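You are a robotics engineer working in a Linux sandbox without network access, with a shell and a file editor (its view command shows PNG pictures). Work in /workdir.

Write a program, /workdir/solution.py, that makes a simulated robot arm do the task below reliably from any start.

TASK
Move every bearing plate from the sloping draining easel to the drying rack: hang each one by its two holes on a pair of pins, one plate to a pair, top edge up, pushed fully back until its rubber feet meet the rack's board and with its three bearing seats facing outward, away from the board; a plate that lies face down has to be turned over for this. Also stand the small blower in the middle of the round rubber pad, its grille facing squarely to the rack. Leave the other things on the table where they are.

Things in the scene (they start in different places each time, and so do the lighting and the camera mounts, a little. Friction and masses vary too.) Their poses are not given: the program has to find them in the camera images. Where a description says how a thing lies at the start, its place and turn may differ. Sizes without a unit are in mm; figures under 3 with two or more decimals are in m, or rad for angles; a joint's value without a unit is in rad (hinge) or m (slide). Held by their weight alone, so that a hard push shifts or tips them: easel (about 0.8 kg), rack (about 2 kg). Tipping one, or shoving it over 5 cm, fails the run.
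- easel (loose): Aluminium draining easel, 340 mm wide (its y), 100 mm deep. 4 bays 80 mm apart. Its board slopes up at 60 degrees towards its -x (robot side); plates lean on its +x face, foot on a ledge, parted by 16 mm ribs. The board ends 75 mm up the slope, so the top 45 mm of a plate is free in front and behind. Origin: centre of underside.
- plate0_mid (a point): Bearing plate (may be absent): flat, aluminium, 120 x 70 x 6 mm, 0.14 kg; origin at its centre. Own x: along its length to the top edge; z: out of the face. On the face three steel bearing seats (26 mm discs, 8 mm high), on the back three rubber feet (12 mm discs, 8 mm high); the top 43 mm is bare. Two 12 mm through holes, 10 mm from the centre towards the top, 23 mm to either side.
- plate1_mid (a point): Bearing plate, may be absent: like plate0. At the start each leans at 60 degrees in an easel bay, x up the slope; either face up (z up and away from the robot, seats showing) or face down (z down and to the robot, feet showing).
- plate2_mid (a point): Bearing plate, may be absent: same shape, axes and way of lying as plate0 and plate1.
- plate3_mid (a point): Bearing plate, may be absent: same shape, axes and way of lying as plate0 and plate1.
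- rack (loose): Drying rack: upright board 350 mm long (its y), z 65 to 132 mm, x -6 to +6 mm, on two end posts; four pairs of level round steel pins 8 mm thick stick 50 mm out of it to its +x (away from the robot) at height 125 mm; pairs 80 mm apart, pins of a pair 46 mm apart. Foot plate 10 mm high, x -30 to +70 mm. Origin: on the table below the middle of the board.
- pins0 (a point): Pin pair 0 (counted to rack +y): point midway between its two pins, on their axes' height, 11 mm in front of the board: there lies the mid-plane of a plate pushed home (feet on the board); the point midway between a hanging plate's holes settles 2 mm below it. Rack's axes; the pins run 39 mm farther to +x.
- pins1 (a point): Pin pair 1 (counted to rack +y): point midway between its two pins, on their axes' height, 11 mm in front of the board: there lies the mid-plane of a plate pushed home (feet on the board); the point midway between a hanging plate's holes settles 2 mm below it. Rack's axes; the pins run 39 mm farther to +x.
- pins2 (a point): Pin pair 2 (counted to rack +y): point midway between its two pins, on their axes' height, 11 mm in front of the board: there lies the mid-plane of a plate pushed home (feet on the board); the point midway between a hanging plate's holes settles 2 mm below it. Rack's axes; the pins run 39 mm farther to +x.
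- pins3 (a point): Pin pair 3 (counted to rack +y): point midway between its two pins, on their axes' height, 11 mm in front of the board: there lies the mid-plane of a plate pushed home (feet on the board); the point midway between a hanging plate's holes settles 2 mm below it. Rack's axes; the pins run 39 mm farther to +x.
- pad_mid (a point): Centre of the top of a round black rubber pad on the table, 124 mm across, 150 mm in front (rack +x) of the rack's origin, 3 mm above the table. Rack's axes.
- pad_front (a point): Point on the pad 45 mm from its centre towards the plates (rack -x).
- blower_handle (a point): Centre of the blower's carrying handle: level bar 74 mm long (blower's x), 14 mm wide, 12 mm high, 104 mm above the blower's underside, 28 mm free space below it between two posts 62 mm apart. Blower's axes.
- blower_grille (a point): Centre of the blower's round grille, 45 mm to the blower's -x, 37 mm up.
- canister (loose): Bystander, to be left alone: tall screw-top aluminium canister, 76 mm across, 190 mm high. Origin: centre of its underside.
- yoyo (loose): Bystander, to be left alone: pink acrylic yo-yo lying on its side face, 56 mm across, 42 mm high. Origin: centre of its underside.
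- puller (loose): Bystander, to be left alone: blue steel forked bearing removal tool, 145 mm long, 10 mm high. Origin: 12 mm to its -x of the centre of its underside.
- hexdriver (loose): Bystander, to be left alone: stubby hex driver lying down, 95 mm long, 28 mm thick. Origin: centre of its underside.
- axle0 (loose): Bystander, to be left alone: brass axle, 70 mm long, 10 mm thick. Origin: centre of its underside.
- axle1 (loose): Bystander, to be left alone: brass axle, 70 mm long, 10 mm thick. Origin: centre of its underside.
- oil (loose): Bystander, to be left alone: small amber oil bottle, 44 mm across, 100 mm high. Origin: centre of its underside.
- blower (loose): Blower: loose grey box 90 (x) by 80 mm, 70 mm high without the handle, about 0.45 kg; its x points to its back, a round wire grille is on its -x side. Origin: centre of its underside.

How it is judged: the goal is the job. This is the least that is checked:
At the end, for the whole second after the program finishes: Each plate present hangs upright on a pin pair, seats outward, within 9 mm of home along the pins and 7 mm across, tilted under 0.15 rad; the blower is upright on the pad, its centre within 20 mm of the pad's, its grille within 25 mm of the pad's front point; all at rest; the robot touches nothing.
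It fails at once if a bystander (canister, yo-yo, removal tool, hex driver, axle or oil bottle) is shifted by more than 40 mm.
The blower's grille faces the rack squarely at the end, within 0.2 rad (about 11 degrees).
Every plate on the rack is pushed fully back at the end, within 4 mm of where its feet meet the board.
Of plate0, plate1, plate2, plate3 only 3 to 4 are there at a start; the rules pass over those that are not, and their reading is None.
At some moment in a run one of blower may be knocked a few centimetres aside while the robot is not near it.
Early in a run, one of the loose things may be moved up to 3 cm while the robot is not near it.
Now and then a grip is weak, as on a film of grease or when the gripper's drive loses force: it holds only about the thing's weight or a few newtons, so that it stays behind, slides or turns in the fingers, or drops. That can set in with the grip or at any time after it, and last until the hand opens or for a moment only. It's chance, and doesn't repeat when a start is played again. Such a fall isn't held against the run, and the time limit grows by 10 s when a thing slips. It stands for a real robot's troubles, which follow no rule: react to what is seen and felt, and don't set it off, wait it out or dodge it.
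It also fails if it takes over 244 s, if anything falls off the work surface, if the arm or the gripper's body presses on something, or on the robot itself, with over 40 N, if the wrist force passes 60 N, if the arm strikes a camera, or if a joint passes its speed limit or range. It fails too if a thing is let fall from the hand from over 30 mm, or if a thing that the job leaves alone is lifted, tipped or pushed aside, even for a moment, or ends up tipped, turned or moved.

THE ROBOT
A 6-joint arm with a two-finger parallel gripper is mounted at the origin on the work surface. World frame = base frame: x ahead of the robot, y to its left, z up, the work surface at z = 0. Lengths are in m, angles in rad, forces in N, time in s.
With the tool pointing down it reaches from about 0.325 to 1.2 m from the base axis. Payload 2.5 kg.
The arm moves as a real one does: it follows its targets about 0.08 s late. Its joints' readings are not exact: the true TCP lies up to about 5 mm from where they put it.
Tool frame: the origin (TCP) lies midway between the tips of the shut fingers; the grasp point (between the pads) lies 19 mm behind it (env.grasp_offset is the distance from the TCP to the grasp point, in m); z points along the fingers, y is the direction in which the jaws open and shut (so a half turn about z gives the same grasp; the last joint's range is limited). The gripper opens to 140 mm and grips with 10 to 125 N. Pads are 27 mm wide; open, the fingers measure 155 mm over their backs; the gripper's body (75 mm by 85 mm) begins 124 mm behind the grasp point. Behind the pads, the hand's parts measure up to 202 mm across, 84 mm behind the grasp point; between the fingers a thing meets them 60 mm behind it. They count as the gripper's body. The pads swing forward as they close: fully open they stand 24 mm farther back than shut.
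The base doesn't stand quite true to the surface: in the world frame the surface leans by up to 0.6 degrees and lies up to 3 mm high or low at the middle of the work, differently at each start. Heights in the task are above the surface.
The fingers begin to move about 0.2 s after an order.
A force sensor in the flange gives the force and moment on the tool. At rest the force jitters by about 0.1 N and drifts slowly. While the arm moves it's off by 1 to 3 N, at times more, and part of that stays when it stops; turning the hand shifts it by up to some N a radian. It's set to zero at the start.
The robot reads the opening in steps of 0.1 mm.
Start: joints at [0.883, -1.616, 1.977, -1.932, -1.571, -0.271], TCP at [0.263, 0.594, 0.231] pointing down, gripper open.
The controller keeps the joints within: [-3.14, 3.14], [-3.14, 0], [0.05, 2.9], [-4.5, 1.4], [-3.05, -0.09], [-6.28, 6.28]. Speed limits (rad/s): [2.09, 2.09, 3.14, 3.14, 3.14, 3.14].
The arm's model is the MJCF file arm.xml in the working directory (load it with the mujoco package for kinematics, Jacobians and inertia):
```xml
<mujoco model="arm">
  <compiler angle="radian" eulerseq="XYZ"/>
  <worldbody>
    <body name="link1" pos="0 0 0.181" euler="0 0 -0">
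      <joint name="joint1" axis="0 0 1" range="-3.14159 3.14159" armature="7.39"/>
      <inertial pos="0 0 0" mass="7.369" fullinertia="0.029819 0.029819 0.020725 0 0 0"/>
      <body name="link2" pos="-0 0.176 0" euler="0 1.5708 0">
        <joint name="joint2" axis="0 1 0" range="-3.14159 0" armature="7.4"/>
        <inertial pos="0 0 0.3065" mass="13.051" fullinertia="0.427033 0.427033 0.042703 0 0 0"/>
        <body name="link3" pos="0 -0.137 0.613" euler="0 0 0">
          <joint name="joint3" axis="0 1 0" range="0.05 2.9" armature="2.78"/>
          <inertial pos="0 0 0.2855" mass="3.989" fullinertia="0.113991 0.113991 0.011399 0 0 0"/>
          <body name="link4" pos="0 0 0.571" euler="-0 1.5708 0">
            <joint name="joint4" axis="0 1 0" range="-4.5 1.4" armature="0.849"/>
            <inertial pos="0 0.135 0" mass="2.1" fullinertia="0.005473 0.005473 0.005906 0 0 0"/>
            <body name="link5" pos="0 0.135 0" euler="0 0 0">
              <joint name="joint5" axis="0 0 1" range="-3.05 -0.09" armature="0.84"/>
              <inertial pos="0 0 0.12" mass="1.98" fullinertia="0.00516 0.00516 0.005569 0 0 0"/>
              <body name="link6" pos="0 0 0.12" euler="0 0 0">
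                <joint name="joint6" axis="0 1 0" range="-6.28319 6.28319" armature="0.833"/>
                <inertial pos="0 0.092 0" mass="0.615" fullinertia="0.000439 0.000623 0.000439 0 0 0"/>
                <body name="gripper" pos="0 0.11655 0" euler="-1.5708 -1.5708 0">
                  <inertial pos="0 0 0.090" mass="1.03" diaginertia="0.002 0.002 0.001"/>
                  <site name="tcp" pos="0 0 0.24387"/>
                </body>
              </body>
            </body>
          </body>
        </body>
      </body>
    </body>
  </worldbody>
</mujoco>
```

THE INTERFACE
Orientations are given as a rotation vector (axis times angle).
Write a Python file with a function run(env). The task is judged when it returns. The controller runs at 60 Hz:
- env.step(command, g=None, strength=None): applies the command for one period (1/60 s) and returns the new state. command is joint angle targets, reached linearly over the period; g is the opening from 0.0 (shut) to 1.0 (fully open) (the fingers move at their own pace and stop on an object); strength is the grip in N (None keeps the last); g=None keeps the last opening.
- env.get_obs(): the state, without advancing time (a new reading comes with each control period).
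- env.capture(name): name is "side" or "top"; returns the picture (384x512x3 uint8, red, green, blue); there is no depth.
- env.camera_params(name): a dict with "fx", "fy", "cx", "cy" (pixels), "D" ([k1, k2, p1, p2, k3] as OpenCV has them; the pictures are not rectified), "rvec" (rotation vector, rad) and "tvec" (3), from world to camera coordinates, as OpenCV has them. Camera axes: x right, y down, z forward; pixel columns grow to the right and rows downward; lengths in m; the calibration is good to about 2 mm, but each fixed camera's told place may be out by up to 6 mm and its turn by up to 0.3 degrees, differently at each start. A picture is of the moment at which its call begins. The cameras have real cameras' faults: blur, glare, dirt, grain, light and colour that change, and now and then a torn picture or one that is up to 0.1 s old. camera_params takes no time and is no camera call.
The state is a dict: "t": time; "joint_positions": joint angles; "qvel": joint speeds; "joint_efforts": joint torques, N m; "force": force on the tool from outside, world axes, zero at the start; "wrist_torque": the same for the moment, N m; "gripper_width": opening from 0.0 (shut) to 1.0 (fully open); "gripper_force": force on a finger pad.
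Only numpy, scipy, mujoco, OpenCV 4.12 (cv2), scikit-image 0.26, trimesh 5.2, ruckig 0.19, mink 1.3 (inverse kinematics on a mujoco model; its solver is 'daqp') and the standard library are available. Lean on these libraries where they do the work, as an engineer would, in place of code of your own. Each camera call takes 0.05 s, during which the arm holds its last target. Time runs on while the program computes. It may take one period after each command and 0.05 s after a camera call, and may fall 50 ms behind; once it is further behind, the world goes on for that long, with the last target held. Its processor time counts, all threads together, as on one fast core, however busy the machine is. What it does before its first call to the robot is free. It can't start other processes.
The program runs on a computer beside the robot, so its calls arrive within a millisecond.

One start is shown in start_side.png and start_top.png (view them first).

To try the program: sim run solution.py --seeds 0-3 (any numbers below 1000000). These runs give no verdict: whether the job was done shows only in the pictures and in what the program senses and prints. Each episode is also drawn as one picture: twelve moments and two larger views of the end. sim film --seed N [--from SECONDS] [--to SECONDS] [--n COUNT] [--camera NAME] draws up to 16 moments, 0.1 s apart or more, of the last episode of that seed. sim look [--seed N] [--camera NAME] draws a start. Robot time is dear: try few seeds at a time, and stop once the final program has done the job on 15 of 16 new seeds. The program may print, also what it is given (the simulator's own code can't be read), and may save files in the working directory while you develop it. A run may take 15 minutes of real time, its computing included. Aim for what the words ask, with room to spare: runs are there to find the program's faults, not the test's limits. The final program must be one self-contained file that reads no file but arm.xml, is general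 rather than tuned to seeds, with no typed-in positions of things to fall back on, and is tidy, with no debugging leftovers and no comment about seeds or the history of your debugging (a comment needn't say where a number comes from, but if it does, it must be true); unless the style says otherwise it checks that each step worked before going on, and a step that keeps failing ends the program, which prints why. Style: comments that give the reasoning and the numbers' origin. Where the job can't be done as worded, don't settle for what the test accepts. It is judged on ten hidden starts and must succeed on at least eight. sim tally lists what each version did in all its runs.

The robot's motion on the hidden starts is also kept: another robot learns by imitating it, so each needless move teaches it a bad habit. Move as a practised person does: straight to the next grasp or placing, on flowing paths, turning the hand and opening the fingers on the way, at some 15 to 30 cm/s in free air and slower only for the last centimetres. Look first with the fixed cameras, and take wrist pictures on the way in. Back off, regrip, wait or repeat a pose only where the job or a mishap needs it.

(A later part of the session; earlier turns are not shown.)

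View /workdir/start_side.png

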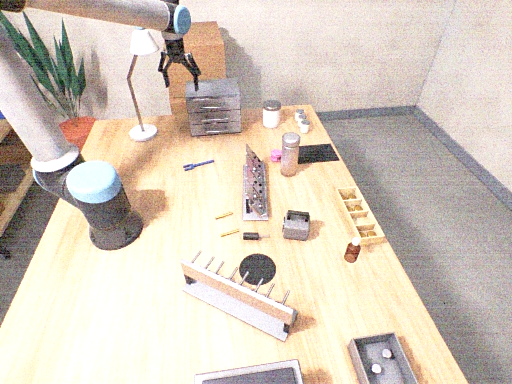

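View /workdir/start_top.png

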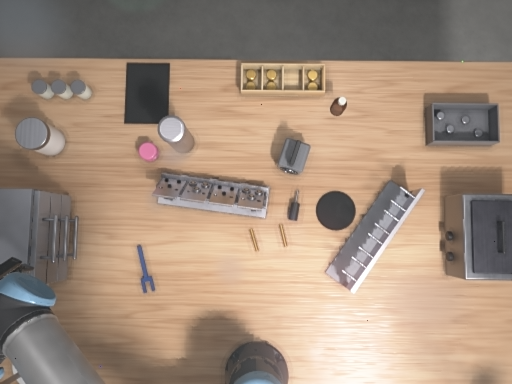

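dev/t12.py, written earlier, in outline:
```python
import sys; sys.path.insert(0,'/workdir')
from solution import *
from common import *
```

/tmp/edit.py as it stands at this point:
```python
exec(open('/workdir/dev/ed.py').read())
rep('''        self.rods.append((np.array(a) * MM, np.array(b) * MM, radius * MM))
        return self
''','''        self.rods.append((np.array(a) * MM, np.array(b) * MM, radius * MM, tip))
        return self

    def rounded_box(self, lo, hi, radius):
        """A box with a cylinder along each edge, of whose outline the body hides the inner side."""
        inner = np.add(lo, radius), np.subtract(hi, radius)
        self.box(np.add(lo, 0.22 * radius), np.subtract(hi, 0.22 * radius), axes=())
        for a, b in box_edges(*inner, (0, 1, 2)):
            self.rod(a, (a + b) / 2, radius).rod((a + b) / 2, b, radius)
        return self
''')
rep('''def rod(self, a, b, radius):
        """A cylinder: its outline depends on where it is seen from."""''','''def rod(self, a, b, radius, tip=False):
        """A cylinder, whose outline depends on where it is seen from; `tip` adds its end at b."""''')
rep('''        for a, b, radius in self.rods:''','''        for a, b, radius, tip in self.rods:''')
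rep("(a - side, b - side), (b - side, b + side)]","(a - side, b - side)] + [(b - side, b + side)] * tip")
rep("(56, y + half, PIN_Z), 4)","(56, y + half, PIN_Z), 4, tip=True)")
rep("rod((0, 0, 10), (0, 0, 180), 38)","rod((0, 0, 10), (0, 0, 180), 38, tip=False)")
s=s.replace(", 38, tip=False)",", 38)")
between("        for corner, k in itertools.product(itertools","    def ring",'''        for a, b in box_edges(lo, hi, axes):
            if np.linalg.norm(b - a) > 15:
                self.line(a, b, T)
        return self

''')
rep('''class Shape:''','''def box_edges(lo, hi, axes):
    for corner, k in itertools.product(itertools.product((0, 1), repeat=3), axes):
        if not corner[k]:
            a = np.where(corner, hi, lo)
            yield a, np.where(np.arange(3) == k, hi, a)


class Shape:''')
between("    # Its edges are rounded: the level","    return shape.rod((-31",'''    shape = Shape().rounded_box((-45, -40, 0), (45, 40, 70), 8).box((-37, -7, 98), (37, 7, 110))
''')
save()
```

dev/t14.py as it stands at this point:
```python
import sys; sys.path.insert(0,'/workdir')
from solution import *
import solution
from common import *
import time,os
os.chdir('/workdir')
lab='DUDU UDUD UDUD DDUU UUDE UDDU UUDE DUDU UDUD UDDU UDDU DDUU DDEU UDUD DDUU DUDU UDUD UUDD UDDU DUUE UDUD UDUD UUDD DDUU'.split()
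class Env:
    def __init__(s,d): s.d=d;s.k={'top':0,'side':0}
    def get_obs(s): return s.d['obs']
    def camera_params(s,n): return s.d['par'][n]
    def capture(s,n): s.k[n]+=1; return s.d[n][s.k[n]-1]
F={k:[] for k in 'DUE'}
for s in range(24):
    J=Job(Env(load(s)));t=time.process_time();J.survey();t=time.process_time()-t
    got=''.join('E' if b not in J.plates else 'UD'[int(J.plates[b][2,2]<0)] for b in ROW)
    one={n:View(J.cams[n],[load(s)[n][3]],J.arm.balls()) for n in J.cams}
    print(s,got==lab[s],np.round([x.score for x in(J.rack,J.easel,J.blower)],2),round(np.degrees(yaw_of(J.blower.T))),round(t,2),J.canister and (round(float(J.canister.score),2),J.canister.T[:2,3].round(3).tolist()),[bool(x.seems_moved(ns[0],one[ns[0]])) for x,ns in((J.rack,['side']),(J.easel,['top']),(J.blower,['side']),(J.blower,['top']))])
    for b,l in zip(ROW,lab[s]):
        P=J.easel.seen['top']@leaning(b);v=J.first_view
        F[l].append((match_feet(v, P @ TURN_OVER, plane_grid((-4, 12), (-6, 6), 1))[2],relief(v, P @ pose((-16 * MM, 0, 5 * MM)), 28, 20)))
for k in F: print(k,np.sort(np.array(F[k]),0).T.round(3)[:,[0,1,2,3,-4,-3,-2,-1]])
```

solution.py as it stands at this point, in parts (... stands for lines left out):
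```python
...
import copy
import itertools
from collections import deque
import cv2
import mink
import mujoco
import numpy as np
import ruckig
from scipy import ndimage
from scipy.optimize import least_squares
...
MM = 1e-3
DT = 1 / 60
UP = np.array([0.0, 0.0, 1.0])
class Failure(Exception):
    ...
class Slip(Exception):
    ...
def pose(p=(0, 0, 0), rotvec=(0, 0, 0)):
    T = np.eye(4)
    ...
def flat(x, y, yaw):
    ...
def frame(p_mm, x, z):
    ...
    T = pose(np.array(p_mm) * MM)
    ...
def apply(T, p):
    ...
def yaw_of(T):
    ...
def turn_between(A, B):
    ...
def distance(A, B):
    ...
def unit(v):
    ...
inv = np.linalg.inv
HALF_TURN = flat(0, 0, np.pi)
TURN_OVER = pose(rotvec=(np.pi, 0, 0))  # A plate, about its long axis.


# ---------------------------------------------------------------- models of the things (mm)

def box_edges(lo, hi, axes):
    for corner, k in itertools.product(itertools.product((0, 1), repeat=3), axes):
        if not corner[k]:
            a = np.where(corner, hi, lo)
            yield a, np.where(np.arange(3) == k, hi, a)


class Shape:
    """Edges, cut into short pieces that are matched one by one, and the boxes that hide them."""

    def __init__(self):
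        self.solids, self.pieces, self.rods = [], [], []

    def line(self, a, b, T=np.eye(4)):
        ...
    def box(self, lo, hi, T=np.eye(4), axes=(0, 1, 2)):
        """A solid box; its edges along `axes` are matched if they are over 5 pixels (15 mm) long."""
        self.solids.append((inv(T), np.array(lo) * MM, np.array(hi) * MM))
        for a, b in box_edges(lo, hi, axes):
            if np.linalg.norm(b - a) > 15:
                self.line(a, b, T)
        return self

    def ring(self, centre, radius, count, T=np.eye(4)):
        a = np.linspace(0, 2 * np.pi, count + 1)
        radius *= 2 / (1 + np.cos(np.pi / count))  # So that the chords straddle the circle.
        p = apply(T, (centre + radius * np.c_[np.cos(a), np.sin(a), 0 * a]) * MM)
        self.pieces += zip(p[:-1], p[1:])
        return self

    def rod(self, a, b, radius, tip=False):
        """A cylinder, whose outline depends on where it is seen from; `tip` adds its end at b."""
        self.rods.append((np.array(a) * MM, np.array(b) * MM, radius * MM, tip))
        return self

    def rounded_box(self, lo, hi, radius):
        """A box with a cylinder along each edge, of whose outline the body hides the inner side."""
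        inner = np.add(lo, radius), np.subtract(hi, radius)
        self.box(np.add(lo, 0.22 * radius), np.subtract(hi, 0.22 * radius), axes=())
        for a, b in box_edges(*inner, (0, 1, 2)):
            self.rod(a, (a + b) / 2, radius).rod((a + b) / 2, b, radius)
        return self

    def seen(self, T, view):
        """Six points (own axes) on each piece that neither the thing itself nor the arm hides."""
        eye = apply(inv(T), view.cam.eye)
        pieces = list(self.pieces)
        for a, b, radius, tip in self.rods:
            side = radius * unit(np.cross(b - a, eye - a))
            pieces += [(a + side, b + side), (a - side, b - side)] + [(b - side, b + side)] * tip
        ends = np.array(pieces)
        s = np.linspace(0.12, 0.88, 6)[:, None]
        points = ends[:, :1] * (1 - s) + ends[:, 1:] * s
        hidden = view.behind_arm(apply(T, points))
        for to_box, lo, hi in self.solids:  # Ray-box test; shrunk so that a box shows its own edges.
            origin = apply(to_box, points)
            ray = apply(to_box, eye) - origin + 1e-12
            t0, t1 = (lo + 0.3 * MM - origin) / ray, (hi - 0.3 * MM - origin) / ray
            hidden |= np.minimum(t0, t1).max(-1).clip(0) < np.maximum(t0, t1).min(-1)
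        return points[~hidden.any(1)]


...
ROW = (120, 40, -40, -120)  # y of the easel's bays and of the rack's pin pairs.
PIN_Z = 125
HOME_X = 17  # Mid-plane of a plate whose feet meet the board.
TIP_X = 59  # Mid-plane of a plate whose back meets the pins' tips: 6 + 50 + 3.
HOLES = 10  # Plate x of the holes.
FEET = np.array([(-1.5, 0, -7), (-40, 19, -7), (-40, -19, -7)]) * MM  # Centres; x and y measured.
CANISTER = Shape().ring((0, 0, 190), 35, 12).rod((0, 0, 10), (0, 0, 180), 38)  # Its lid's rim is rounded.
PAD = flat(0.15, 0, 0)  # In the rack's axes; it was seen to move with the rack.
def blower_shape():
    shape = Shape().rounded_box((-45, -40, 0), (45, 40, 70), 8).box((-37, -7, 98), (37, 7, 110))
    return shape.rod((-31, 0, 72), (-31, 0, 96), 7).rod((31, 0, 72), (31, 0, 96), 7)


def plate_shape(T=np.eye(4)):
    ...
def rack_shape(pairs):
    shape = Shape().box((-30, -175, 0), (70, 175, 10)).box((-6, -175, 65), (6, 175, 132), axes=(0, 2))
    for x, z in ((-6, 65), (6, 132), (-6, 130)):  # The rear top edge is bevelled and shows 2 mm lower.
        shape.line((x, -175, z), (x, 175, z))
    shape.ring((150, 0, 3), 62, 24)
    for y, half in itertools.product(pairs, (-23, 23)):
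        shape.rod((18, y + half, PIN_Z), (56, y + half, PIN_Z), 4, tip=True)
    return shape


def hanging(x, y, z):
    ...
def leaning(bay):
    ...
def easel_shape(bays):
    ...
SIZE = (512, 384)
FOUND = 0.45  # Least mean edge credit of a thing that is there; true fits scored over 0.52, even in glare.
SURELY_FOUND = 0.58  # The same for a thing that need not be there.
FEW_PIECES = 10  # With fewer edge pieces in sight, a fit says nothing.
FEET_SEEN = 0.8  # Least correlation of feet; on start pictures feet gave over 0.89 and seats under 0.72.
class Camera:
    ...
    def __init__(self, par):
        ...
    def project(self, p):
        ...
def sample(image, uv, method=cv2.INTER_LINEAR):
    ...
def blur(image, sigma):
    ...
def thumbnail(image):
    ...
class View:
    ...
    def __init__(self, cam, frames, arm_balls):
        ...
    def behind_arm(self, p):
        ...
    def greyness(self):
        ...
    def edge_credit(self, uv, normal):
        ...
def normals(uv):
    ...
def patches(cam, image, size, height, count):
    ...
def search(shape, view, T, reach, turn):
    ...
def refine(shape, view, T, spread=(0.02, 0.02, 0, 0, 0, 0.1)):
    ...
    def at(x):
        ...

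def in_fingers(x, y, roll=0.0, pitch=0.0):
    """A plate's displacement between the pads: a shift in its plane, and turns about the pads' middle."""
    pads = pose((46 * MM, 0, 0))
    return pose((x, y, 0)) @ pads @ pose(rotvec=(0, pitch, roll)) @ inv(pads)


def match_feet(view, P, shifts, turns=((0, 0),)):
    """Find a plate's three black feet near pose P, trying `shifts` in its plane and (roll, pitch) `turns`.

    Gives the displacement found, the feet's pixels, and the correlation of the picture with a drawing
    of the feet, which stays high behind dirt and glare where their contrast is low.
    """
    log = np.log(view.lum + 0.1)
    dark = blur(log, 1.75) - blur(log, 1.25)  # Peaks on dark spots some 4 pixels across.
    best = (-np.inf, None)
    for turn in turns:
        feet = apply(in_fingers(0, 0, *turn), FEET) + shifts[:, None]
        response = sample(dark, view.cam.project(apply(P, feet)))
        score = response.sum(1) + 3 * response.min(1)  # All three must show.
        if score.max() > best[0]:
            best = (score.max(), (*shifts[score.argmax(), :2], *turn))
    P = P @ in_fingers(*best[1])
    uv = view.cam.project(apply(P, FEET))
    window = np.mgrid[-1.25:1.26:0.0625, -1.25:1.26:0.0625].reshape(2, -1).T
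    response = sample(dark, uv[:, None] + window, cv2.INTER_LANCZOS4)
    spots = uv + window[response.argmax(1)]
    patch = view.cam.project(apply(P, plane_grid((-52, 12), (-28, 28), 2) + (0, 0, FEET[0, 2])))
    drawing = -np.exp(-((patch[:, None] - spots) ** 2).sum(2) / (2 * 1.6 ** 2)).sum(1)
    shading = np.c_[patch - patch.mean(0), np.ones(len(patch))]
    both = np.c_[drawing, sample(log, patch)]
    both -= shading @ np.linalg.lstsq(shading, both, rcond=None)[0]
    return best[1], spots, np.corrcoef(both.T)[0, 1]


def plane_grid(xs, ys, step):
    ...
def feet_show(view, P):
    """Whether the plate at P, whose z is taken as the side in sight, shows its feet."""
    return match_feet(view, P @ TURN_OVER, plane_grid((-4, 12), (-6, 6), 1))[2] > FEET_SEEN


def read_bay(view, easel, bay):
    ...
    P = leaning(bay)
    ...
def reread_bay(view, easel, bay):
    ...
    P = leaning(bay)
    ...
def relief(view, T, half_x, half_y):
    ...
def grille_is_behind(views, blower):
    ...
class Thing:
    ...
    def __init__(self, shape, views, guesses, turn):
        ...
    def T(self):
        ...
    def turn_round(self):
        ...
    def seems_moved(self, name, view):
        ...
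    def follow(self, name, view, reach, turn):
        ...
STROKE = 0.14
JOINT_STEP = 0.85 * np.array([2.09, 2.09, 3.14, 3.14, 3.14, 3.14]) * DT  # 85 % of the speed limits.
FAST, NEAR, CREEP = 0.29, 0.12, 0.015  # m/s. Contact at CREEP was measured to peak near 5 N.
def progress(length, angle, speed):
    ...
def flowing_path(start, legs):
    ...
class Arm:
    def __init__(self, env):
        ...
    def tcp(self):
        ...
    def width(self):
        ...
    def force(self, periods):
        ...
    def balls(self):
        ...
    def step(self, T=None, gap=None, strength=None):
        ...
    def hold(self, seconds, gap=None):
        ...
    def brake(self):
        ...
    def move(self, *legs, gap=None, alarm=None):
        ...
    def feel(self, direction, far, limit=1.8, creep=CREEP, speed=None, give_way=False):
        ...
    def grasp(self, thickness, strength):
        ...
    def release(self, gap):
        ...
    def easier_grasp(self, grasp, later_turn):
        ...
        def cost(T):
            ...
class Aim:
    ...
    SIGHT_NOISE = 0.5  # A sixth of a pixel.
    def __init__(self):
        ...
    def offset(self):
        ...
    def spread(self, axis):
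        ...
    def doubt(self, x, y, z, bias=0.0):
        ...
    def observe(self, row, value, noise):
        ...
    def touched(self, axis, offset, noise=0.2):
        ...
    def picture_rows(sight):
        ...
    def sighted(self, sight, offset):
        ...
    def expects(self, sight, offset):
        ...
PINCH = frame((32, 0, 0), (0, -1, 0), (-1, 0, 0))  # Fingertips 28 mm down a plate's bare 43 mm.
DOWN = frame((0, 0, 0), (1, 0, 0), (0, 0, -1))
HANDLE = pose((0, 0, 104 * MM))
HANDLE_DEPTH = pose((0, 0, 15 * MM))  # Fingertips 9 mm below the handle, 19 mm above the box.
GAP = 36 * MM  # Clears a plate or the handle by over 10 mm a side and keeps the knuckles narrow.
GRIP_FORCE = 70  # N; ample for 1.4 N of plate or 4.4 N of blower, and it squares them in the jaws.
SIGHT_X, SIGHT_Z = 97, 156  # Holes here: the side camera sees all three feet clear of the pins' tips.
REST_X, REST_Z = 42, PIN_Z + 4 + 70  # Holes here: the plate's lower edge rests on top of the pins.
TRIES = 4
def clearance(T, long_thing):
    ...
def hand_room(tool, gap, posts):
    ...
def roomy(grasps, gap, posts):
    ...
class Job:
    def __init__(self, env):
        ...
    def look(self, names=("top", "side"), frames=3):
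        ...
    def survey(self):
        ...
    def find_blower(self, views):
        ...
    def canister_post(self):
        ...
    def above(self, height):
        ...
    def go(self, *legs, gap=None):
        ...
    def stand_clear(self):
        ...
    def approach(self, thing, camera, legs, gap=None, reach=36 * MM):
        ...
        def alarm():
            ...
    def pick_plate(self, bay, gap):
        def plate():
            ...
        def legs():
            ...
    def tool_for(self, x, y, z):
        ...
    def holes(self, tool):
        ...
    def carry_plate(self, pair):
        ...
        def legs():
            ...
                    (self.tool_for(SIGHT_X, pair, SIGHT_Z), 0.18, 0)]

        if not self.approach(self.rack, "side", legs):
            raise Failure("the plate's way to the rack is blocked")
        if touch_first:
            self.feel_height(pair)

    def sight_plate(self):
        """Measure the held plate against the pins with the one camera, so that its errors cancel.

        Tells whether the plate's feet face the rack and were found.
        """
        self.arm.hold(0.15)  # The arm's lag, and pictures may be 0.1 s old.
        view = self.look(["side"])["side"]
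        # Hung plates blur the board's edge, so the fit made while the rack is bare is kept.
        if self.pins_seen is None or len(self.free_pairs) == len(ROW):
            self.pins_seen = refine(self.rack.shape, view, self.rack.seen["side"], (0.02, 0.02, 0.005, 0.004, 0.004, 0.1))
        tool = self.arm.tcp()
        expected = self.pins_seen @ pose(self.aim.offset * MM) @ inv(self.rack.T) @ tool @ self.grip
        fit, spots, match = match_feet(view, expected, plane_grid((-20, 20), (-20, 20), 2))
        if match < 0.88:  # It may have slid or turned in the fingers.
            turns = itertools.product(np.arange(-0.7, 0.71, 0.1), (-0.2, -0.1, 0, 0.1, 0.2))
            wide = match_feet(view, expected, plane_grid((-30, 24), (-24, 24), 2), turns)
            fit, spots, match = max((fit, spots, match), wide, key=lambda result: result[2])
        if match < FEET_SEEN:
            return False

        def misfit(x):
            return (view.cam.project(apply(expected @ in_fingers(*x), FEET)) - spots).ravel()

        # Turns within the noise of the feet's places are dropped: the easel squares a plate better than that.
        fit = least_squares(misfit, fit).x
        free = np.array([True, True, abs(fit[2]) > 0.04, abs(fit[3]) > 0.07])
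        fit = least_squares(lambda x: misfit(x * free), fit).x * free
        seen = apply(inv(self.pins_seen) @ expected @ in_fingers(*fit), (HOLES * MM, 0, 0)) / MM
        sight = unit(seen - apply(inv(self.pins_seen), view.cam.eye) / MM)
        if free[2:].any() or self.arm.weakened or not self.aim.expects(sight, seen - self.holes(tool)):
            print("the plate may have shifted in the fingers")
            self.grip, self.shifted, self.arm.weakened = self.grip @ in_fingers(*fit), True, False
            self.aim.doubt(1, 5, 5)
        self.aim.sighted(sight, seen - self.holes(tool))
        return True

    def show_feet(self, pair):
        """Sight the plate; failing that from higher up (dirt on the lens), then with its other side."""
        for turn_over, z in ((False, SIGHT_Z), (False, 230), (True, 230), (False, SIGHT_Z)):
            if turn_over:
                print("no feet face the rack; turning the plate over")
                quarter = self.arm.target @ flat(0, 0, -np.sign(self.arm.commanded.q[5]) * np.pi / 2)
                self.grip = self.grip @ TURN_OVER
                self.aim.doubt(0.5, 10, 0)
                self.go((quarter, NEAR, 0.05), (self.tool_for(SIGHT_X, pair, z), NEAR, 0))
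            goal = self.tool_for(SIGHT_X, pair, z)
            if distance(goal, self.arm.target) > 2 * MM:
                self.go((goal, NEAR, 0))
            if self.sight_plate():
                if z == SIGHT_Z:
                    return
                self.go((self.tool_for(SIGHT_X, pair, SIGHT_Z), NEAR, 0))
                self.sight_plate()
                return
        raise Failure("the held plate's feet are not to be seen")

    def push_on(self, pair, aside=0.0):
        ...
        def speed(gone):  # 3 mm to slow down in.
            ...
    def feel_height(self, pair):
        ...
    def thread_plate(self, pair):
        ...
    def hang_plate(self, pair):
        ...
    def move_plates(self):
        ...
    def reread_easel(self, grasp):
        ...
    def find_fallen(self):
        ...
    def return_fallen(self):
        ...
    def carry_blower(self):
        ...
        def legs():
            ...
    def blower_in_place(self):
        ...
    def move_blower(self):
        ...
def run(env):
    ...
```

```bash
cd /workdir && cat > dev/t29.py <<'E'
import pickle,numpy as np
for s in (3,17,18,19,21,23,24,25):
    L=pickle.load(open(f'/workdir/data/r_{s}.pkl','rb'));S=L['steps']
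    print(s,'end',round(S[-1][1]['t'],1),[(round(e['t'],1),round(e['tcp'][2,3]*1e3)) for e in L['ev'] if e['name']=='release'])
    t=np.array([o['t'] for _,o,_ in S]);gf=np.array([o['gripper_force'] for _,o,_ in S]);w=np.array([o['gripper_width']*140 for _,o,_ in S])
    G=[e['t'] for e in L['ev'] if e['name']=='grasp'];R=[e['t'] for e in L['ev'] if e['name']=='release']
    for g in G:
        r=min([x for x in R if x>g]+[t[-1]]);m=(t>g+.1)&(t<r-.6)
        if m.any():
            weak=m&(gf<35)
            print('   ',round(g,1),'gf',gf[m].min().round(1),'w',w[m].min().round(1),w[m].max().round(1),'weak',(t[weak][[0,-1]].round(1) if weak.any() else ''))
E
python dev/t29.py
```

View /workdir/pics/film_67_3.png

```text
3 end 62.7 [(16.6, 144), (30.1, 144), (40.3, 145), (51.1, 145), (58.1, 92)]
    3.5 gf 44.8 w 3.2 3.9 weak 
    20.2 gf 65.2 w 3.3 3.3 weak 
    33.6 gf 64.3 w 3.2 3.3 weak 
    44.2 gf 64.3 w 3.3 3.3 weak 
    54.6 gf 70.5 w 10.2 10.2 weak 
17 end 55.9 [(13.3, 144), (23.9, 144), (34.4, 145), (44.8, 145), (51.3, 91)]
    3.6 gf 65.9 w 3.3 3.3 weak 
    17.1 gf 44.2 w 3.3 4.1 weak 
    27.5 gf 65.2 w 3.3 3.3 weak 
    37.9 gf 65.0 w 3.3 3.3 weak 
    48.2 gf 69.6 w 10.5 10.5 weak 
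18 end 66.7 [(15.9, 148), (28.6, 149), (41.3, 146), (55.0, 147), (62.3, 91)]
    3.7 gf 10.4 w 3.2 5.5 weak [8.4 8.5]
    19.4 gf 11.6 w 3.2 5.5 weak [20.7 20.9]
    32.0 gf 65.7 w 3.4 3.5 weak 
    44.6 gf 65.3 w 3.4 3.4 weak 
    58.6 gf 70.9 w 10.7 10.7 weak 
19 end 53.7 [(13.2, 142), (23.4, 143), (33.5, 143), (38.0, 138), (49.3, 94)]
    3.4 gf 66.2 w 3.3 3.4 weak 
    16.7 gf 65.8 w 3.4 3.4 weak 
    26.9 gf 65.8 w 3.4 3.4 weak 
    45.7 gf 70.3 w 10.7 10.7 weak 
21 end 50.4 [(12.9, 149), (23.4, 148), (33.7, 148)]
    3.8 gf 65.4 w 3.3 3.3 weak 
    16.5 gf 65.8 w 3.4 3.4 weak 
    27.0 gf 65.8 w 3.3 3.4 weak 
    37.2 gf 0.0 w 3.4 36.0 weak [46.2 49.8]
23 end 61.8 [(16.6, 155), (29.6, 151), (40.0, 151), (50.4, 151), (57.0, 93)]
    3.8 gf 10.3 w 3.1 5.5 weak [5.  5.2]
    20.4 gf 65.0 w 3.3 3.3 weak 
    33.3 gf 64.9 w 3.2 3.2 weak 
    43.6 gf 64.8 w 3.2 3.2 weak 
    53.9 gf 70.4 w 10.7 10.7 weak 
24 end 53.3 [(14.2, 141), (25.0, 142), (39.0, 145), (48.4, 90)]
    3.9 gf 66.4 w 3.3 3.3 weak 
    18.1 gf 65.7 w 3.3 3.3 weak 
    28.8 gf 18.8 w 3.2 5.1 weak [29.  30.2]
    44.0 gf 68.4 w 10.5 10.5 weak 
25 end 48.5 [(13.2, 150), (23.1, 148), (36.8, 148), (43.6, 94)]
    4.0 gf 64.4 w 3.3 3.3 weak 
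    16.6 gf 64.6 w 3.3 3.3 weak 
    26.3 gf 65.3 w 3.3 3.3 weak 
    40.3 gf 70.7 w 10.3 10.3 weak
```

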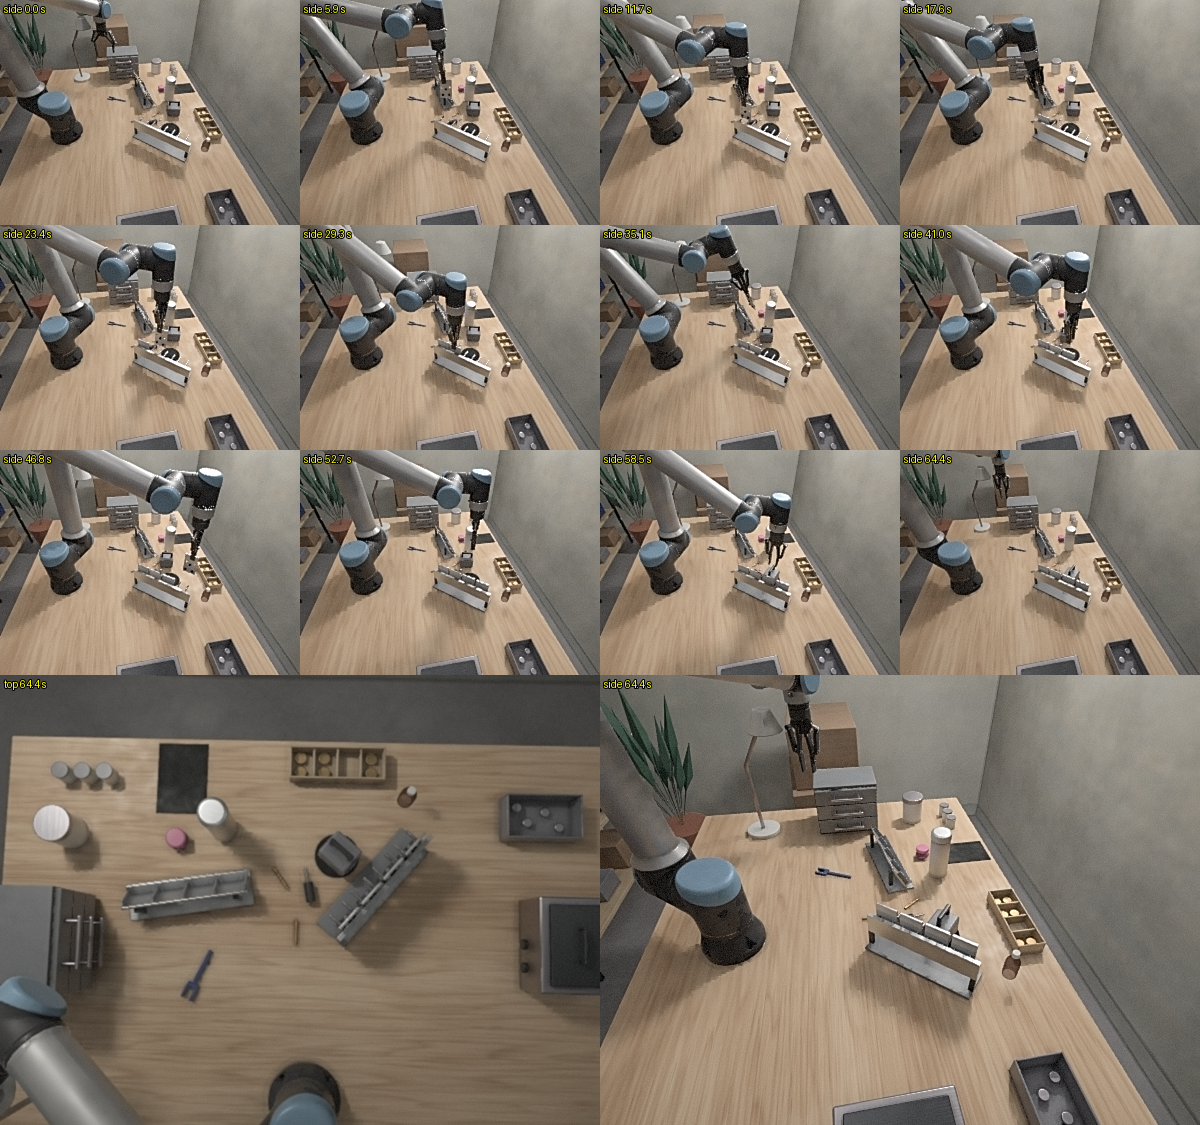

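```bash
cd /workdir && cat > /tmp/e.py <<'E'
exec(open('/workdir/dev/ed.py').read())
between('def box_edges','class Shape:','')
rep('''        for a, b in box_edges(lo, hi, axes):
            if np.linalg.norm(b - a) > 15:
                self.line(a, b, T)
''','''        for corner, k in itertools.product(itertools.product((0, 1), repeat=3), axes):
            if not corner[k] and hi[k] - lo[k] > 15:
                a = np.where(corner, hi, lo)
                self.line(a, np.where(np.arange(3) == k, hi, a), T)
''')
between('    def rod(self','    def seen(self','''    def rod(self, a, b, radius):
        """A cylinder, whose outline (two sides and the end at b) depends on where it is seen from."""
        self.rods.append((np.array(a) * MM, np.array(b) * MM, radius * MM))
        return self

''')
rep('for a, b, radius, tip in self.rods','for a, b, radius in self.rods')
rep('(a - side, b - side)] + [(b - side, b + side)] * tip','(a - side, b - side), (b - side, b + side)]')
rep(', 4, tip=True)',', 4)')
rep('''    shape = Shape().rounded_box((-45, -40, 0), (45, 40, 70), 8).box((-37, -7, 98), (37, 7, 110))
''','''    """Its edges are rounded: the level ones show 1 mm inside its size, the upright ones too softly to use."""
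    shape = Shape().box((-44, -39, 1), (44, 39, 69), axes=(0, 1)).box((-37, -7, 98), (37, 7, 110))
''')
save()
E
python /tmp/e.py; cat dev/t26.py; cd dev; OMP_NUM_THREADS=1 python t14.py
```

```bash
cd /workdir/dev && cat > t30.py <<'E'
from t12 import *
import solution,inspect,glob,os
os.chdir('/workdir');no=np.zeros((0,4))
src=inspect.getsource(match_feet)
def variant(sig):
    d=dict(vars(solution));exec(src.replace('sample(log, patch)',f'sample(blur(log,{sig}), patch)' if sig else 'sample(log, patch)').replace('1.6 ** 2',f'(1.6**2+{sig}**2)'),d);return d['match_feet']
V_=[variant(x) for x in(0,.6,.9)]
np.set_printoptions(precision=2)
for s in(0,1,2,3,4,5,6,7,8,9,10,11,12,13,14,16,17,18,19,20,21,22,23,24,25):
    L=pickle.load(open(f'data/r_{s}.pkl','rb'));cam=Camera(L['par']['side']);r=[]
    for e in [e for e in L['ev'] if e['name']=='sight_plate']:
        V=View(cam,[p[2] for p in L['pics'][e['npic']-3:e['npic']]],no);ex=e['rack']['side']@pose(e['aim'][:3]*MM)@inv(e['R'])@e['tcp']@e['grip']
        r.append([m(V,ex,plane_grid((-20,20),(-20,20),2))[2] for m in V_])
    r=np.array(r);print(s,*r.T)
E
OMP_NUM_THREADS=1 python t30.py
```

```text
from t12 import *
import os;os.chdir('/workdir')
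no=np.zeros((0,4))
L=pickle.load(open('data/r_19.pkl','rb'));S=[x for x in L['steps'] if x[0]=='move_blower']
i=np.argmax([np.linalg.norm(x[1]['force']) for x in S]);T=S[i][2];print(S[i][1]['t'],S[i][1]['force'],T[:3,3]*1e3,T[:3,2].round(2).tolist(),T[:3,1].round(2).tolist())
g=[x for x in L['ev'] if x['name']=='grasp'][-1]['tcp'];print(g[:3,3]*1e3,g[:3,2].round(2).tolist())
D=[]
for s in range(24):
    d=load(s);V={n:View(Camera(d['par'][n]),d[n][:3],no) for n in('top','side')};V1={n:View(Camera(d['par'][n]),d[n][3:],no) for n in('top','side')}
    lo=patches(V['top'].cam,V['top'].greyness(),(.1,.35),.02,3)
    R=Thing(rack_shape(ROW),V,[T@h@flat(-.015,0,0) for T in lo for h in(np.eye(4),HALF_TURN)],.06);E=Thing(easel_shape(ROW),V,[T for T in lo if distance(T,R.T)>.1],.06)
    sp=[T@flat(0,0,a) for T in patches(V['top'].cam,V['top'].greyness(),(.09,.08),.06,12) if min(clearance(T,R.T),clearance(T,E.T))>.02 for a in(0,np.pi/2)]
    D.append((V,sp,sum((x.seen['side']-x.seen['top'])[:2,3] for x in(R,E))/2))
def mk(r,crease=0,hr=0):
    sh=Shape().rounded_box((-45,-40,0),(45,40,70),r) if r else Shape().box((-44,-39,1),(44,39,69),axes=(0,1))
    if hr: sh.rod((-35,0,104),(0,0,104),7).rod((0,0,104),(35,0,104),7).box((-37,-5,99),(37,5,109),axes=())
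    else: sh.box((-37,-7,98),(37,7,110))
    return sh.rod((-31,0,72),(-31,0,96),7).rod((31,0,72),(31,0,96),7)
for a in[(0,),(4,),(6,),(8,),(11,),(6,0,1),(8,0,1)]:
    o=[]
    for V,sp,df in D:
        c=sorted([Thing(mk(*a),V,[T],.3) for T in sp],key=lambda t:-t.score);B=c[0];second=max(x.score for x in c if distance(x.T,B.T)>.04)
        q=max([x.score for x in c if distance(x.T,B.T)<.04 and abs(np.sin(yaw_of(x.T)-yaw_of(B.T)))>.5],default=0)
        o.append([*((B.seen['side']-B.seen['top'])[:2,3]-df)*1e3,np.degrees(yaw_of(B.seen['side'])-yaw_of(B.seen['top'])),B.scores['top']*100,B.scores['side']*100,(B.score-second)*100,(B.score-q)*100])
    print(a,'mean',np.mean(o,0),'std',np.std(o,0)[:3],'min',np.min(o,0)[3:])
0 True [0.73 0.63 0.57] -19 0.58 (0.66, [0.734, 0.225]) [False, False, False, False]
1 True [0.72 0.67 0.7 ] -18 0.6 (0.67, [0.733, 0.266]) [False, False, False, False]
2 True [0.69 0.68 0.64] 33 0.65 (0.67, [0.722, 0.198]) [False, False, False, False]
3 True [0.7  0.69 0.66] -14 0.57 (0.71, [0.719, 0.228]) [False, False, False, False]
4 True [0.73 0.65 0.65] 33 0.62 (0.71, [0.716, 0.222]) [False, False, False, False]
5 True [0.65 0.65 0.62] -26 0.6 (0.64, [0.716, 0.266]) [False, False, False, False]
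6 True [0.75 0.66 0.69] 8 0.61 (0.72, [0.781, 0.216]) [False, False, False, False]
7 True [0.69 0.66 0.65] -33 0.56 (0.65, [0.776, 0.274]) [False, False, False, False]
8 True [0.73 0.65 0.67] -16 0.57 (0.75, [0.766, 0.247]) [False, False, False, False]
9 True [0.68 0.62 0.63] 17 0.61 (0.63, [0.766, 0.216]) [False, False, False, False]
10 True [0.66 0.69 0.64] -6 0.59 (0.73, [0.773, 0.258]) [False, False, False, False]
11 True [0.59 0.6  0.56] -31 0.56 None [False, False, False, False]
12 True [0.7  0.64 0.63] 23 0.61 (0.69, [0.763, 0.252]) [False, False, False, False]
13 True [0.72 0.7  0.62] 21 0.81 (0.74, [0.742, 0.224]) [False, False, False, False]
14 True [0.71 0.68 0.63] 20 0.67 (0.71, [0.741, 0.227]) [False, False, False, False]
15 True [0.71 0.6  0.58] 11 0.85 (0.7, [0.769, 0.227]) [False, False, False, False]
16 True [0.71 0.65 0.65] 21 0.6 (0.7, [0.752, 0.206]) [False, False, False, False]
17 True [0.7  0.71 0.63] 31 0.59 (0.67, [0.707, 0.228]) [False, False, False, False]
18 True [0.69 0.62 0.61] 45 0.65 (0.65, [0.711, 0.256]) [False, False, False, False]
19 True [0.73 0.63 0.63] -9 0.64 (0.71, [0.74, 0.221]) [False, False, False, False]
20 True [0.73 0.61 0.63] 4 0.6 (0.7, [0.715, 0.255]) [False, False, False, False]
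21 True [0.69 0.64 0.63] 36 0.57 (0.66, [0.75, 0.264]) [False, False, False, False]
22 True [0.66 0.7  0.66] -43 0.59 (0.7, [0.748, 0.217]) [False, False, False, False]
23 True [0.71 0.68 0.62] 15 0.78 (0.66, [0.735, 0.214]) [False, False, False, False]
D [[0.892 0.919 0.921 0.929 0.961 0.962 0.963 0.966]
 [0.059 0.135 0.137 0.137 0.26  0.265 0.384 0.437]]
U [[-0.091  0.077  0.085  0.114  0.631  0.658  0.675  0.714]
 [ 0.069  0.083  0.095  0.095  0.2    0.218  0.231  0.237]]
E [[0.301 0.344 0.377 0.462 0.301 0.344 0.377 0.462]
 [0.013 0.016 0.02  0.03  0.013 0.016 0.02  0.03 ]]
```

```text
0 [0.94 0.94 0.94 0.93 0.94] [0.95 0.96 0.95 0.94 0.96] [0.96 0.97 0.97 0.95 0.97]
1 [0.9  0.9  0.91 0.92] [0.93 0.93 0.94 0.94] [0.95 0.95 0.96 0.96]
2 [0.94 0.93 0.94 0.95 0.95 0.95] [0.95 0.94 0.95 0.97 0.96 0.96] [0.96 0.95 0.95 0.97 0.96 0.96]
3 [0.91 0.93 0.93 0.93 0.95] [0.93 0.95 0.95 0.95 0.96] [0.94 0.96 0.96 0.97 0.96]
4 [0.93 0.94 0.94] [0.95 0.95 0.96] [0.96 0.96 0.96]
5 [0.94 0.94 0.95 0.96 0.97] [0.95 0.96 0.96 0.97 0.97] [0.95 0.96 0.96 0.98 0.97]
6 [0.93 0.93 0.94] [0.95 0.95 0.96] [0.96 0.97 0.97]
7 [0.93 0.94 0.94 0.96] [0.95 0.96 0.95 0.97] [0.96 0.97 0.96 0.97]
8 [0.94 0.93 0.94 0.96] [0.95 0.95 0.95 0.97] [0.95 0.96 0.96 0.98]
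9 [0.94 0.93 0.95 0.96] [0.94 0.93 0.96 0.96] [0.94 0.93 0.97 0.96]
10 [0.92 0.95 0.92 0.97 0.96 0.98] [0.92 0.95 0.92 0.97 0.96 0.99] [0.91 0.95 0.91 0.97 0.95 0.99]
11 [0.94 0.93 0.95 0.96] [0.95 0.94 0.96 0.97] [0.96 0.94 0.96 0.96]
12 [0.96 0.95 0.28 0.58 0.96 0.95] [0.97 0.97 0.27 0.59 0.97 0.96] [0.97 0.97 0.25 0.58 0.97 0.96]
13 [0.93 0.92 0.96 0.96 0.96] [0.94 0.93 0.97 0.97 0.96] [0.93 0.93 0.98 0.98 0.97]
14 [0.92 0.92 0.95 0.93] [0.93 0.94 0.97 0.94] [0.93 0.95 0.98 0.94]
16 [0.93 0.95 0.95 0.96 0.95] [0.95 0.97 0.96 0.97 0.96] [0.96 0.97 0.97 0.98 0.97]
17 [0.95 0.95 0.95 0.96] [0.96 0.97 0.96 0.97] [0.96 0.98 0.97 0.97]
18 [0.89 0.91 0.92 0.92 0.94 0.95] [0.92 0.93 0.94 0.95 0.96 0.96] [0.93 0.95 0.96 0.96 0.96 0.97]
19 [0.93 0.93 0.94] [0.95 0.95 0.96] [0.97 0.97 0.97]
20 [0.95 0.94 0.96 0.6  0.57 0.95 0.97 0.96] [0.96 0.96 0.97 0.62 0.6  0.96 0.97 0.97] [0.96 0.96 0.97 0.64 0.61 0.96 0.97 0.97]
21 [0.92 0.93 0.91 0.72 0.81 0.32 0.25] [0.93 0.94 0.93 0.74 0.82 0.32 0.26] [0.94 0.95 0.94 0.73 0.81 0.31 0.25]
22 [0.94 0.94 0.96 0.95] [0.95 0.95 0.97 0.96] [0.96 0.96 0.98 0.96]
23 [0.92 0.92 0.94 0.95 0.95] [0.94 0.94 0.96 0.96 0.96] [0.95 0.96 0.97 0.97 0.96]
24 [0.94 0.94 0.95 0.96] [0.94 0.95 0.96 0.97] [0.94 0.95 0.97 0.98]
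25 [0.9  0.93 0.94 0.96] [0.91 0.95 0.96 0.97] [0.91 0.95 0.97 0.98]
```

```bash
cd /workdir/dev && OMP_NUM_THREADS=1 python t25.py
```

View /tmp/a.png

```text
((np.float64(0.0), np.float64(0.0), 0, 0), np.float64(0.9148954948942024))
((np.float64(0.002), np.float64(-0.002), 0, 0), np.float64(0.7219761698020312))
((np.float64(0.0), np.float64(-0.002), 0, 0), np.float64(0.8123774744945174))
((np.float64(0.01), np.float64(-0.012), 0, 0), np.float64(0.31884543353947264))
((np.float64(0.004), np.float64(0.006), 0, 0), np.float64(0.25297857707274185))
19 first [(array([661.9, 139.5]), np.float64(-0.18)), (array([658.5, 134.5]), np.float64(-0.14))] rack diff [-3.  -5.4]
   top [703.  164.2] -0.4 0.48023520794182845
   side [704.5 165.1] -0.39 0.6355285529176068
24 first [(array([605.9,  25.8]), np.float64(-0.03)), (array([617.5,  11.5]), np.float64(0.01))] rack diff [  2.8 -17.1]
   top [551.9  48.8] -0.04 0.6213304718222394
   side [545.9  36.2] -0.05 0.6897351410979471
13 first [(array([671.1,  55.3]), np.float64(0.34)), (array([662.8,  55.5]), np.float64(0.39))] rack diff [-8.3  1.4]
   top [690.3   6.4] 0.37 0.5299033223988897
   side [682.4   4.8] 0.36 0.6863073043427047
25 first [(array([ 667.8, -104.4]), np.float64(-0.12)), (array([675.9, -99.9]), np.float64(-0.14))] rack diff [4.2 7. ]
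   top [653.2 -84.6] -0.13 0.5445755090099712
   side [660.5 -81.1] -0.2 0.6433372333551086
```

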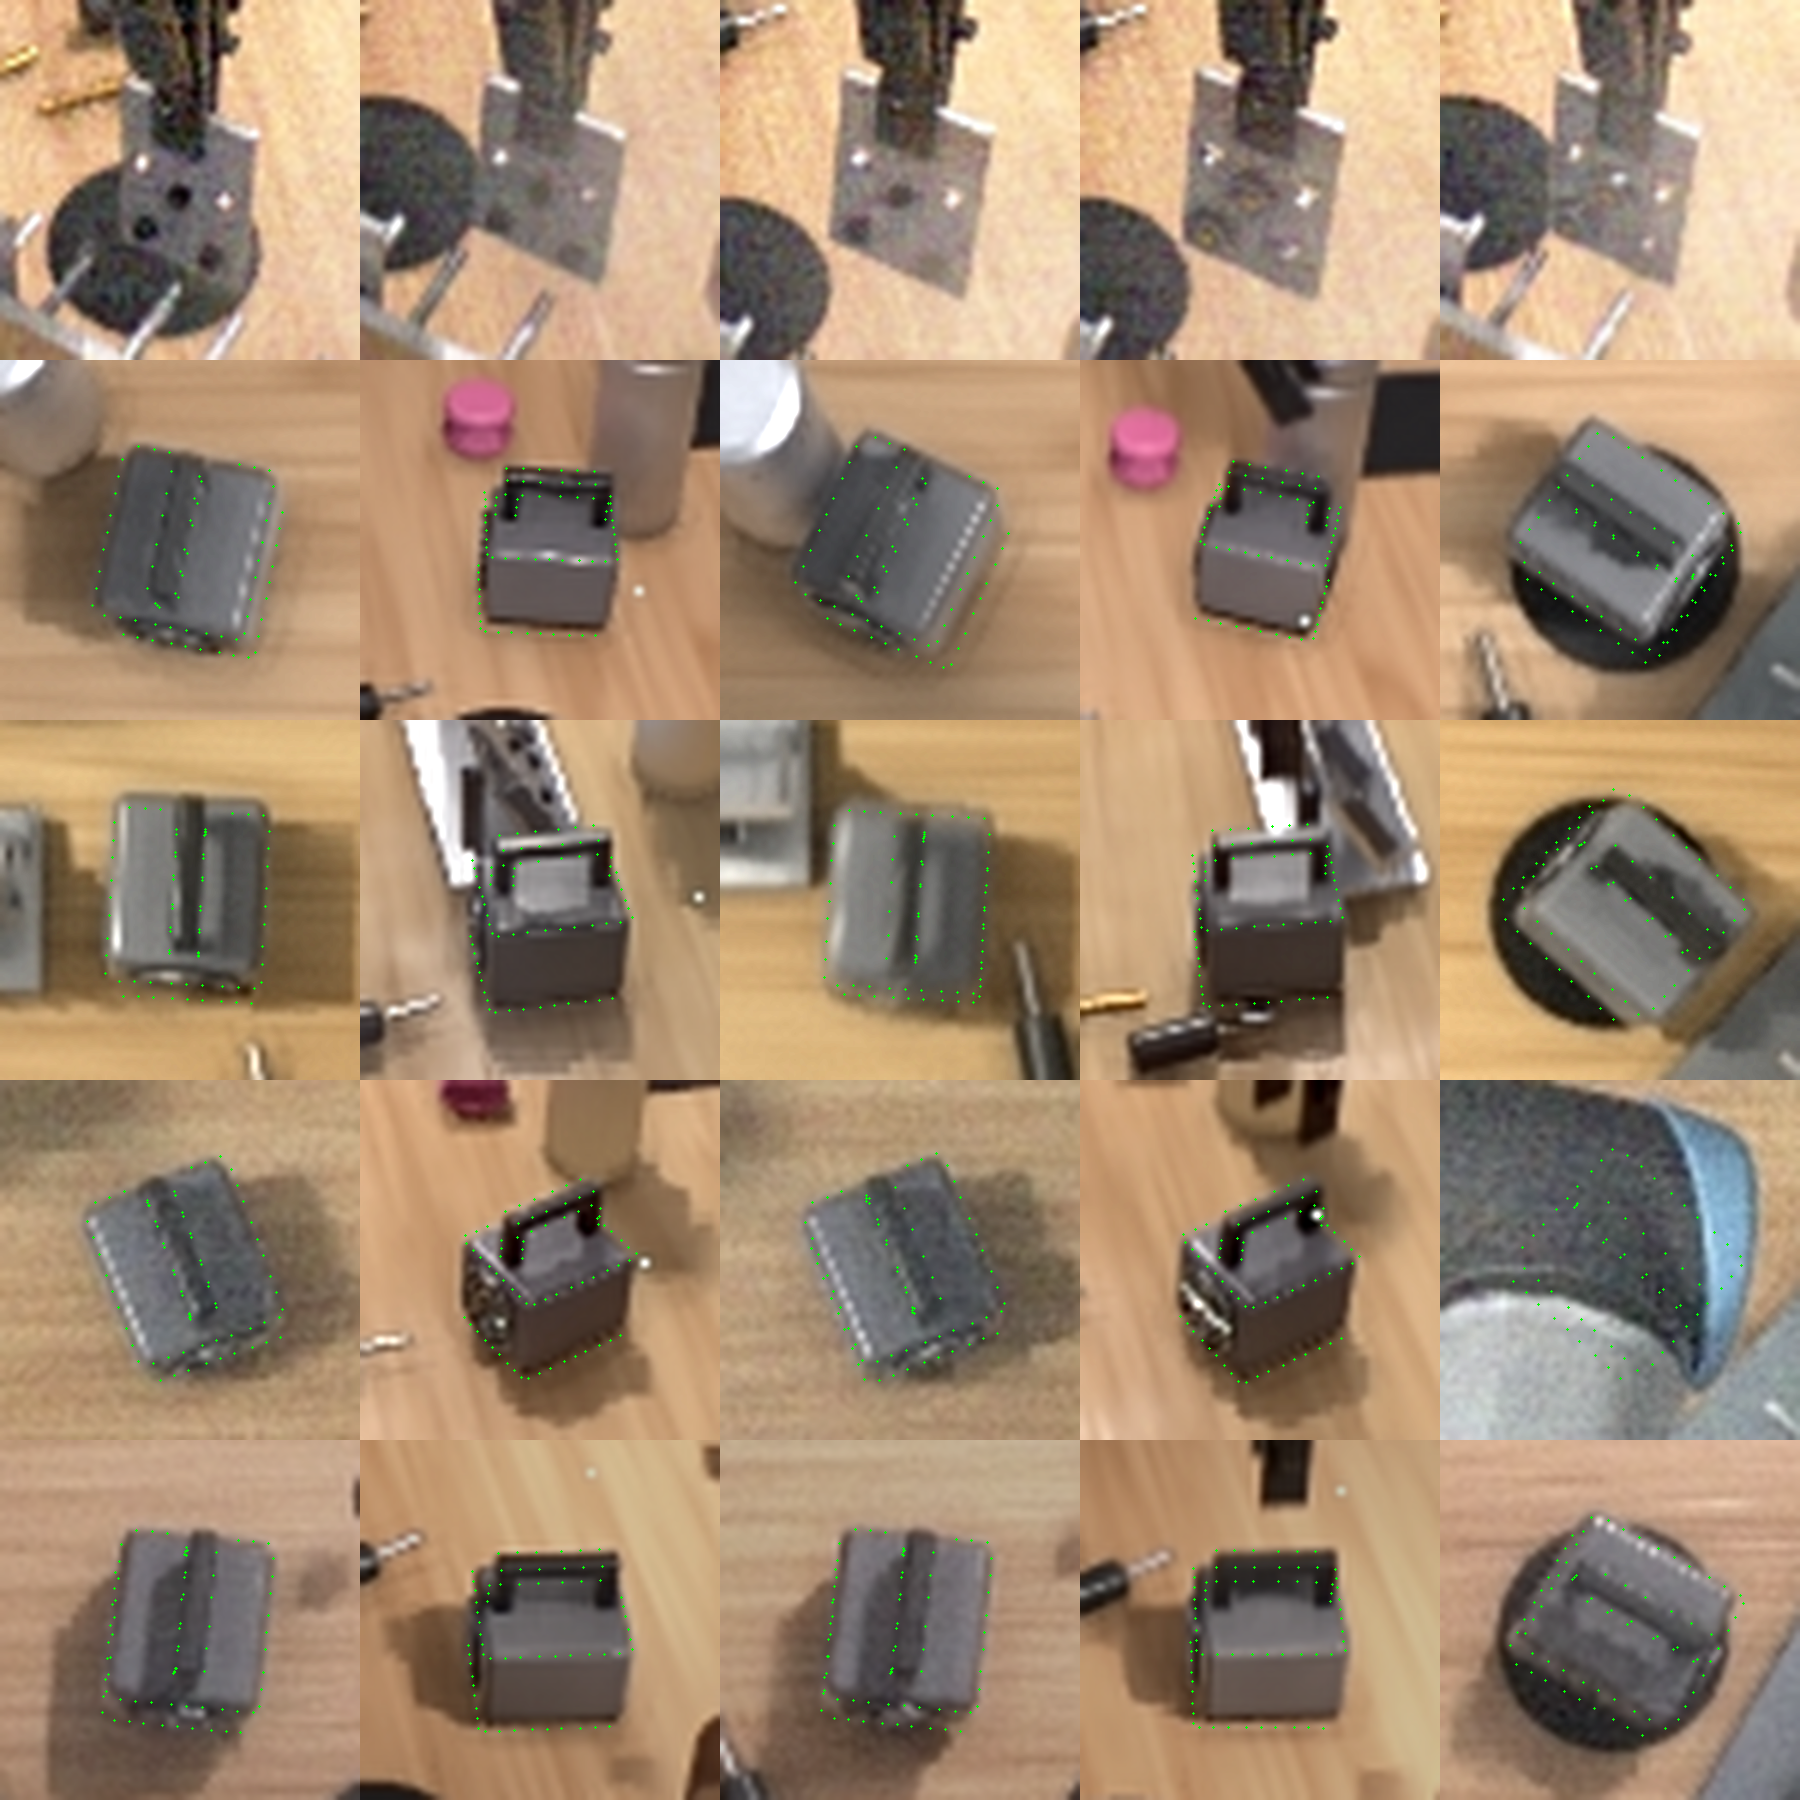

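```bash
cd /workdir/dev && cat > t30.py <<'E'
from t12 import *
import solution,inspect,glob,os
os.chdir('/workdir');no=np.zeros((0,4))
src=inspect.getsource(match_feet)
G='plane_grid((-52, 12), (-28, 28), 2)'
def variant(grid=G,val='sample(log, patch)',**k):
    d=dict(vars(solution),**k);exec(src.replace('sample(log, patch)',val).replace(G,grid),d);return d['match_feet']
g=plane_grid((-52,12),(-30,30),2)
def near(r): return g[np.linalg.norm(g[:,None,:2]-FEET[:,:2],axis=2).min(1)<r*MM]
def hole(r): 
    g=plane_grid((-52,12),(-28,28),2);return g[np.hypot(g[:,0]-.01,abs(g[:,1])-.023)>r*MM]
clip=lambda v,p:np.minimum(v,np.percentile(v,p))
V_=dict(base=variant(),hole12=variant('g',g=hole(12)),hole16=variant('g',g=hole(16)),near12=variant('g',g=near(12)),near14=variant('g',g=near(14)),clip80=variant(val='clip(sample(log, patch),80)',clip=clip),
 h16s=variant('g','sample(blur(log,.6),patch)',g=hole(16)))
np.set_printoptions(precision=2)
pos=[];neg=[]
for s in(0,1,2,3,4,5,6,7,8,9,10,11,12,13,14,16,17,18,19,20,21,22,23,24,25):
    L=pickle.load(open(f'data/r_{s}.pkl','rb'));cam=Camera(L['par']['side'])
    for i,e in enumerate([e for e in L['ev'] if e['name']=='sight_plate']):
        V=View(cam,[p[2] for p in L['pics'][e['npic']-3:e['npic']]],no);ex=e['rack']['side']@pose(e['aim'][:3]*MM)@inv(e['R'])@e['tcp']@e['grip']
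        r=[m(V,ex,plane_grid((-20,20),(-20,20),2))[2] for m in V_.values()]
        if r[0]<.65:
            turns=list(itertools.product(np.arange(-0.7, 0.71, 0.1), (-0.2, -0.1, 0, 0.1, 0.2)))
            r=np.maximum(r,[m(V,ex,plane_grid((-30, 24), (-24, 24), 2),turns)[2] for m in V_.values()]);neg.append(r)
        else: pos.append(r)
print(list(V_));print(np.sort(pos,0)[:5],'\n',np.sort(neg,0))
lab='DUDU UDUD UDUD DDUU UUDE UDDU UUDE DUDU UDUD UDDU UDDU DDUU DDEU UDUD DDUU DUDU UDUD UUDD UDDU DUUE UDUD UDUD UUDD DDUU'.split()
class Env:
    def __init__(s,d): s.d=d;s.k={'top':0,'side':0}
    def get_obs(s): return s.d['obs']
    def camera_params(s,n): return s.d['par'][n]
    def capture(s,n): s.k[n]+=1; return s.d[n][s.k[n]-1]
F={k:[] for k in 'DUE'}
for s in range(24):
    J=Job(Env(load(s)));J.survey()
    for b,l in zip(ROW,lab[s]):
        F[l].append([m(J.first_view,J.easel.seen['top']@leaning(b)@TURN_OVER,plane_grid((-4, 12), (-6, 6), 1))[2] for m in V_.values()])
print(np.sort(F['D'],0)[:3],'\n',np.sort(F['U']+F['E'],0)[-3:])
E
OMP_NUM_THREADS=1 python t30.py
```

```text
['base', 'hole12', 'hole16', 'near12', 'near14', 'clip80', 'h16s']
[[0.72 0.83 0.83 0.83 0.79 0.85 0.82]
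 [0.81 0.85 0.85 0.85 0.83 0.87 0.85]
 [0.89 0.9  0.89 0.92 0.91 0.9  0.92]
 [0.9  0.91 0.91 0.93 0.91 0.9  0.94]
 [0.9  0.91 0.91 0.93 0.93 0.9  0.94]] 
 [[0.3  0.32 0.35 0.42 0.44 0.3  0.36]
 [0.33 0.35 0.38 0.45 0.45 0.34 0.37]
 [0.35 0.39 0.4  0.46 0.46 0.37 0.41]
 [0.57 0.57 0.58 0.48 0.48 0.62 0.59]
 [0.58 0.58 0.58 0.53 0.5  0.64 0.61]
 [0.6  0.59 0.59 0.54 0.52 0.64 0.61]]
[[0.89 0.91 0.91 0.91 0.91 0.89 0.92]
 [0.92 0.93 0.93 0.95 0.94 0.91 0.96]
 [0.92 0.93 0.94 0.95 0.95 0.92 0.96]] 
 [[0.66 0.68 0.67 0.84 0.8  0.69 0.73]
 [0.67 0.7  0.71 0.88 0.84 0.72 0.73]
 [0.71 0.72 0.72 0.89 0.84 0.73 0.76]]
```

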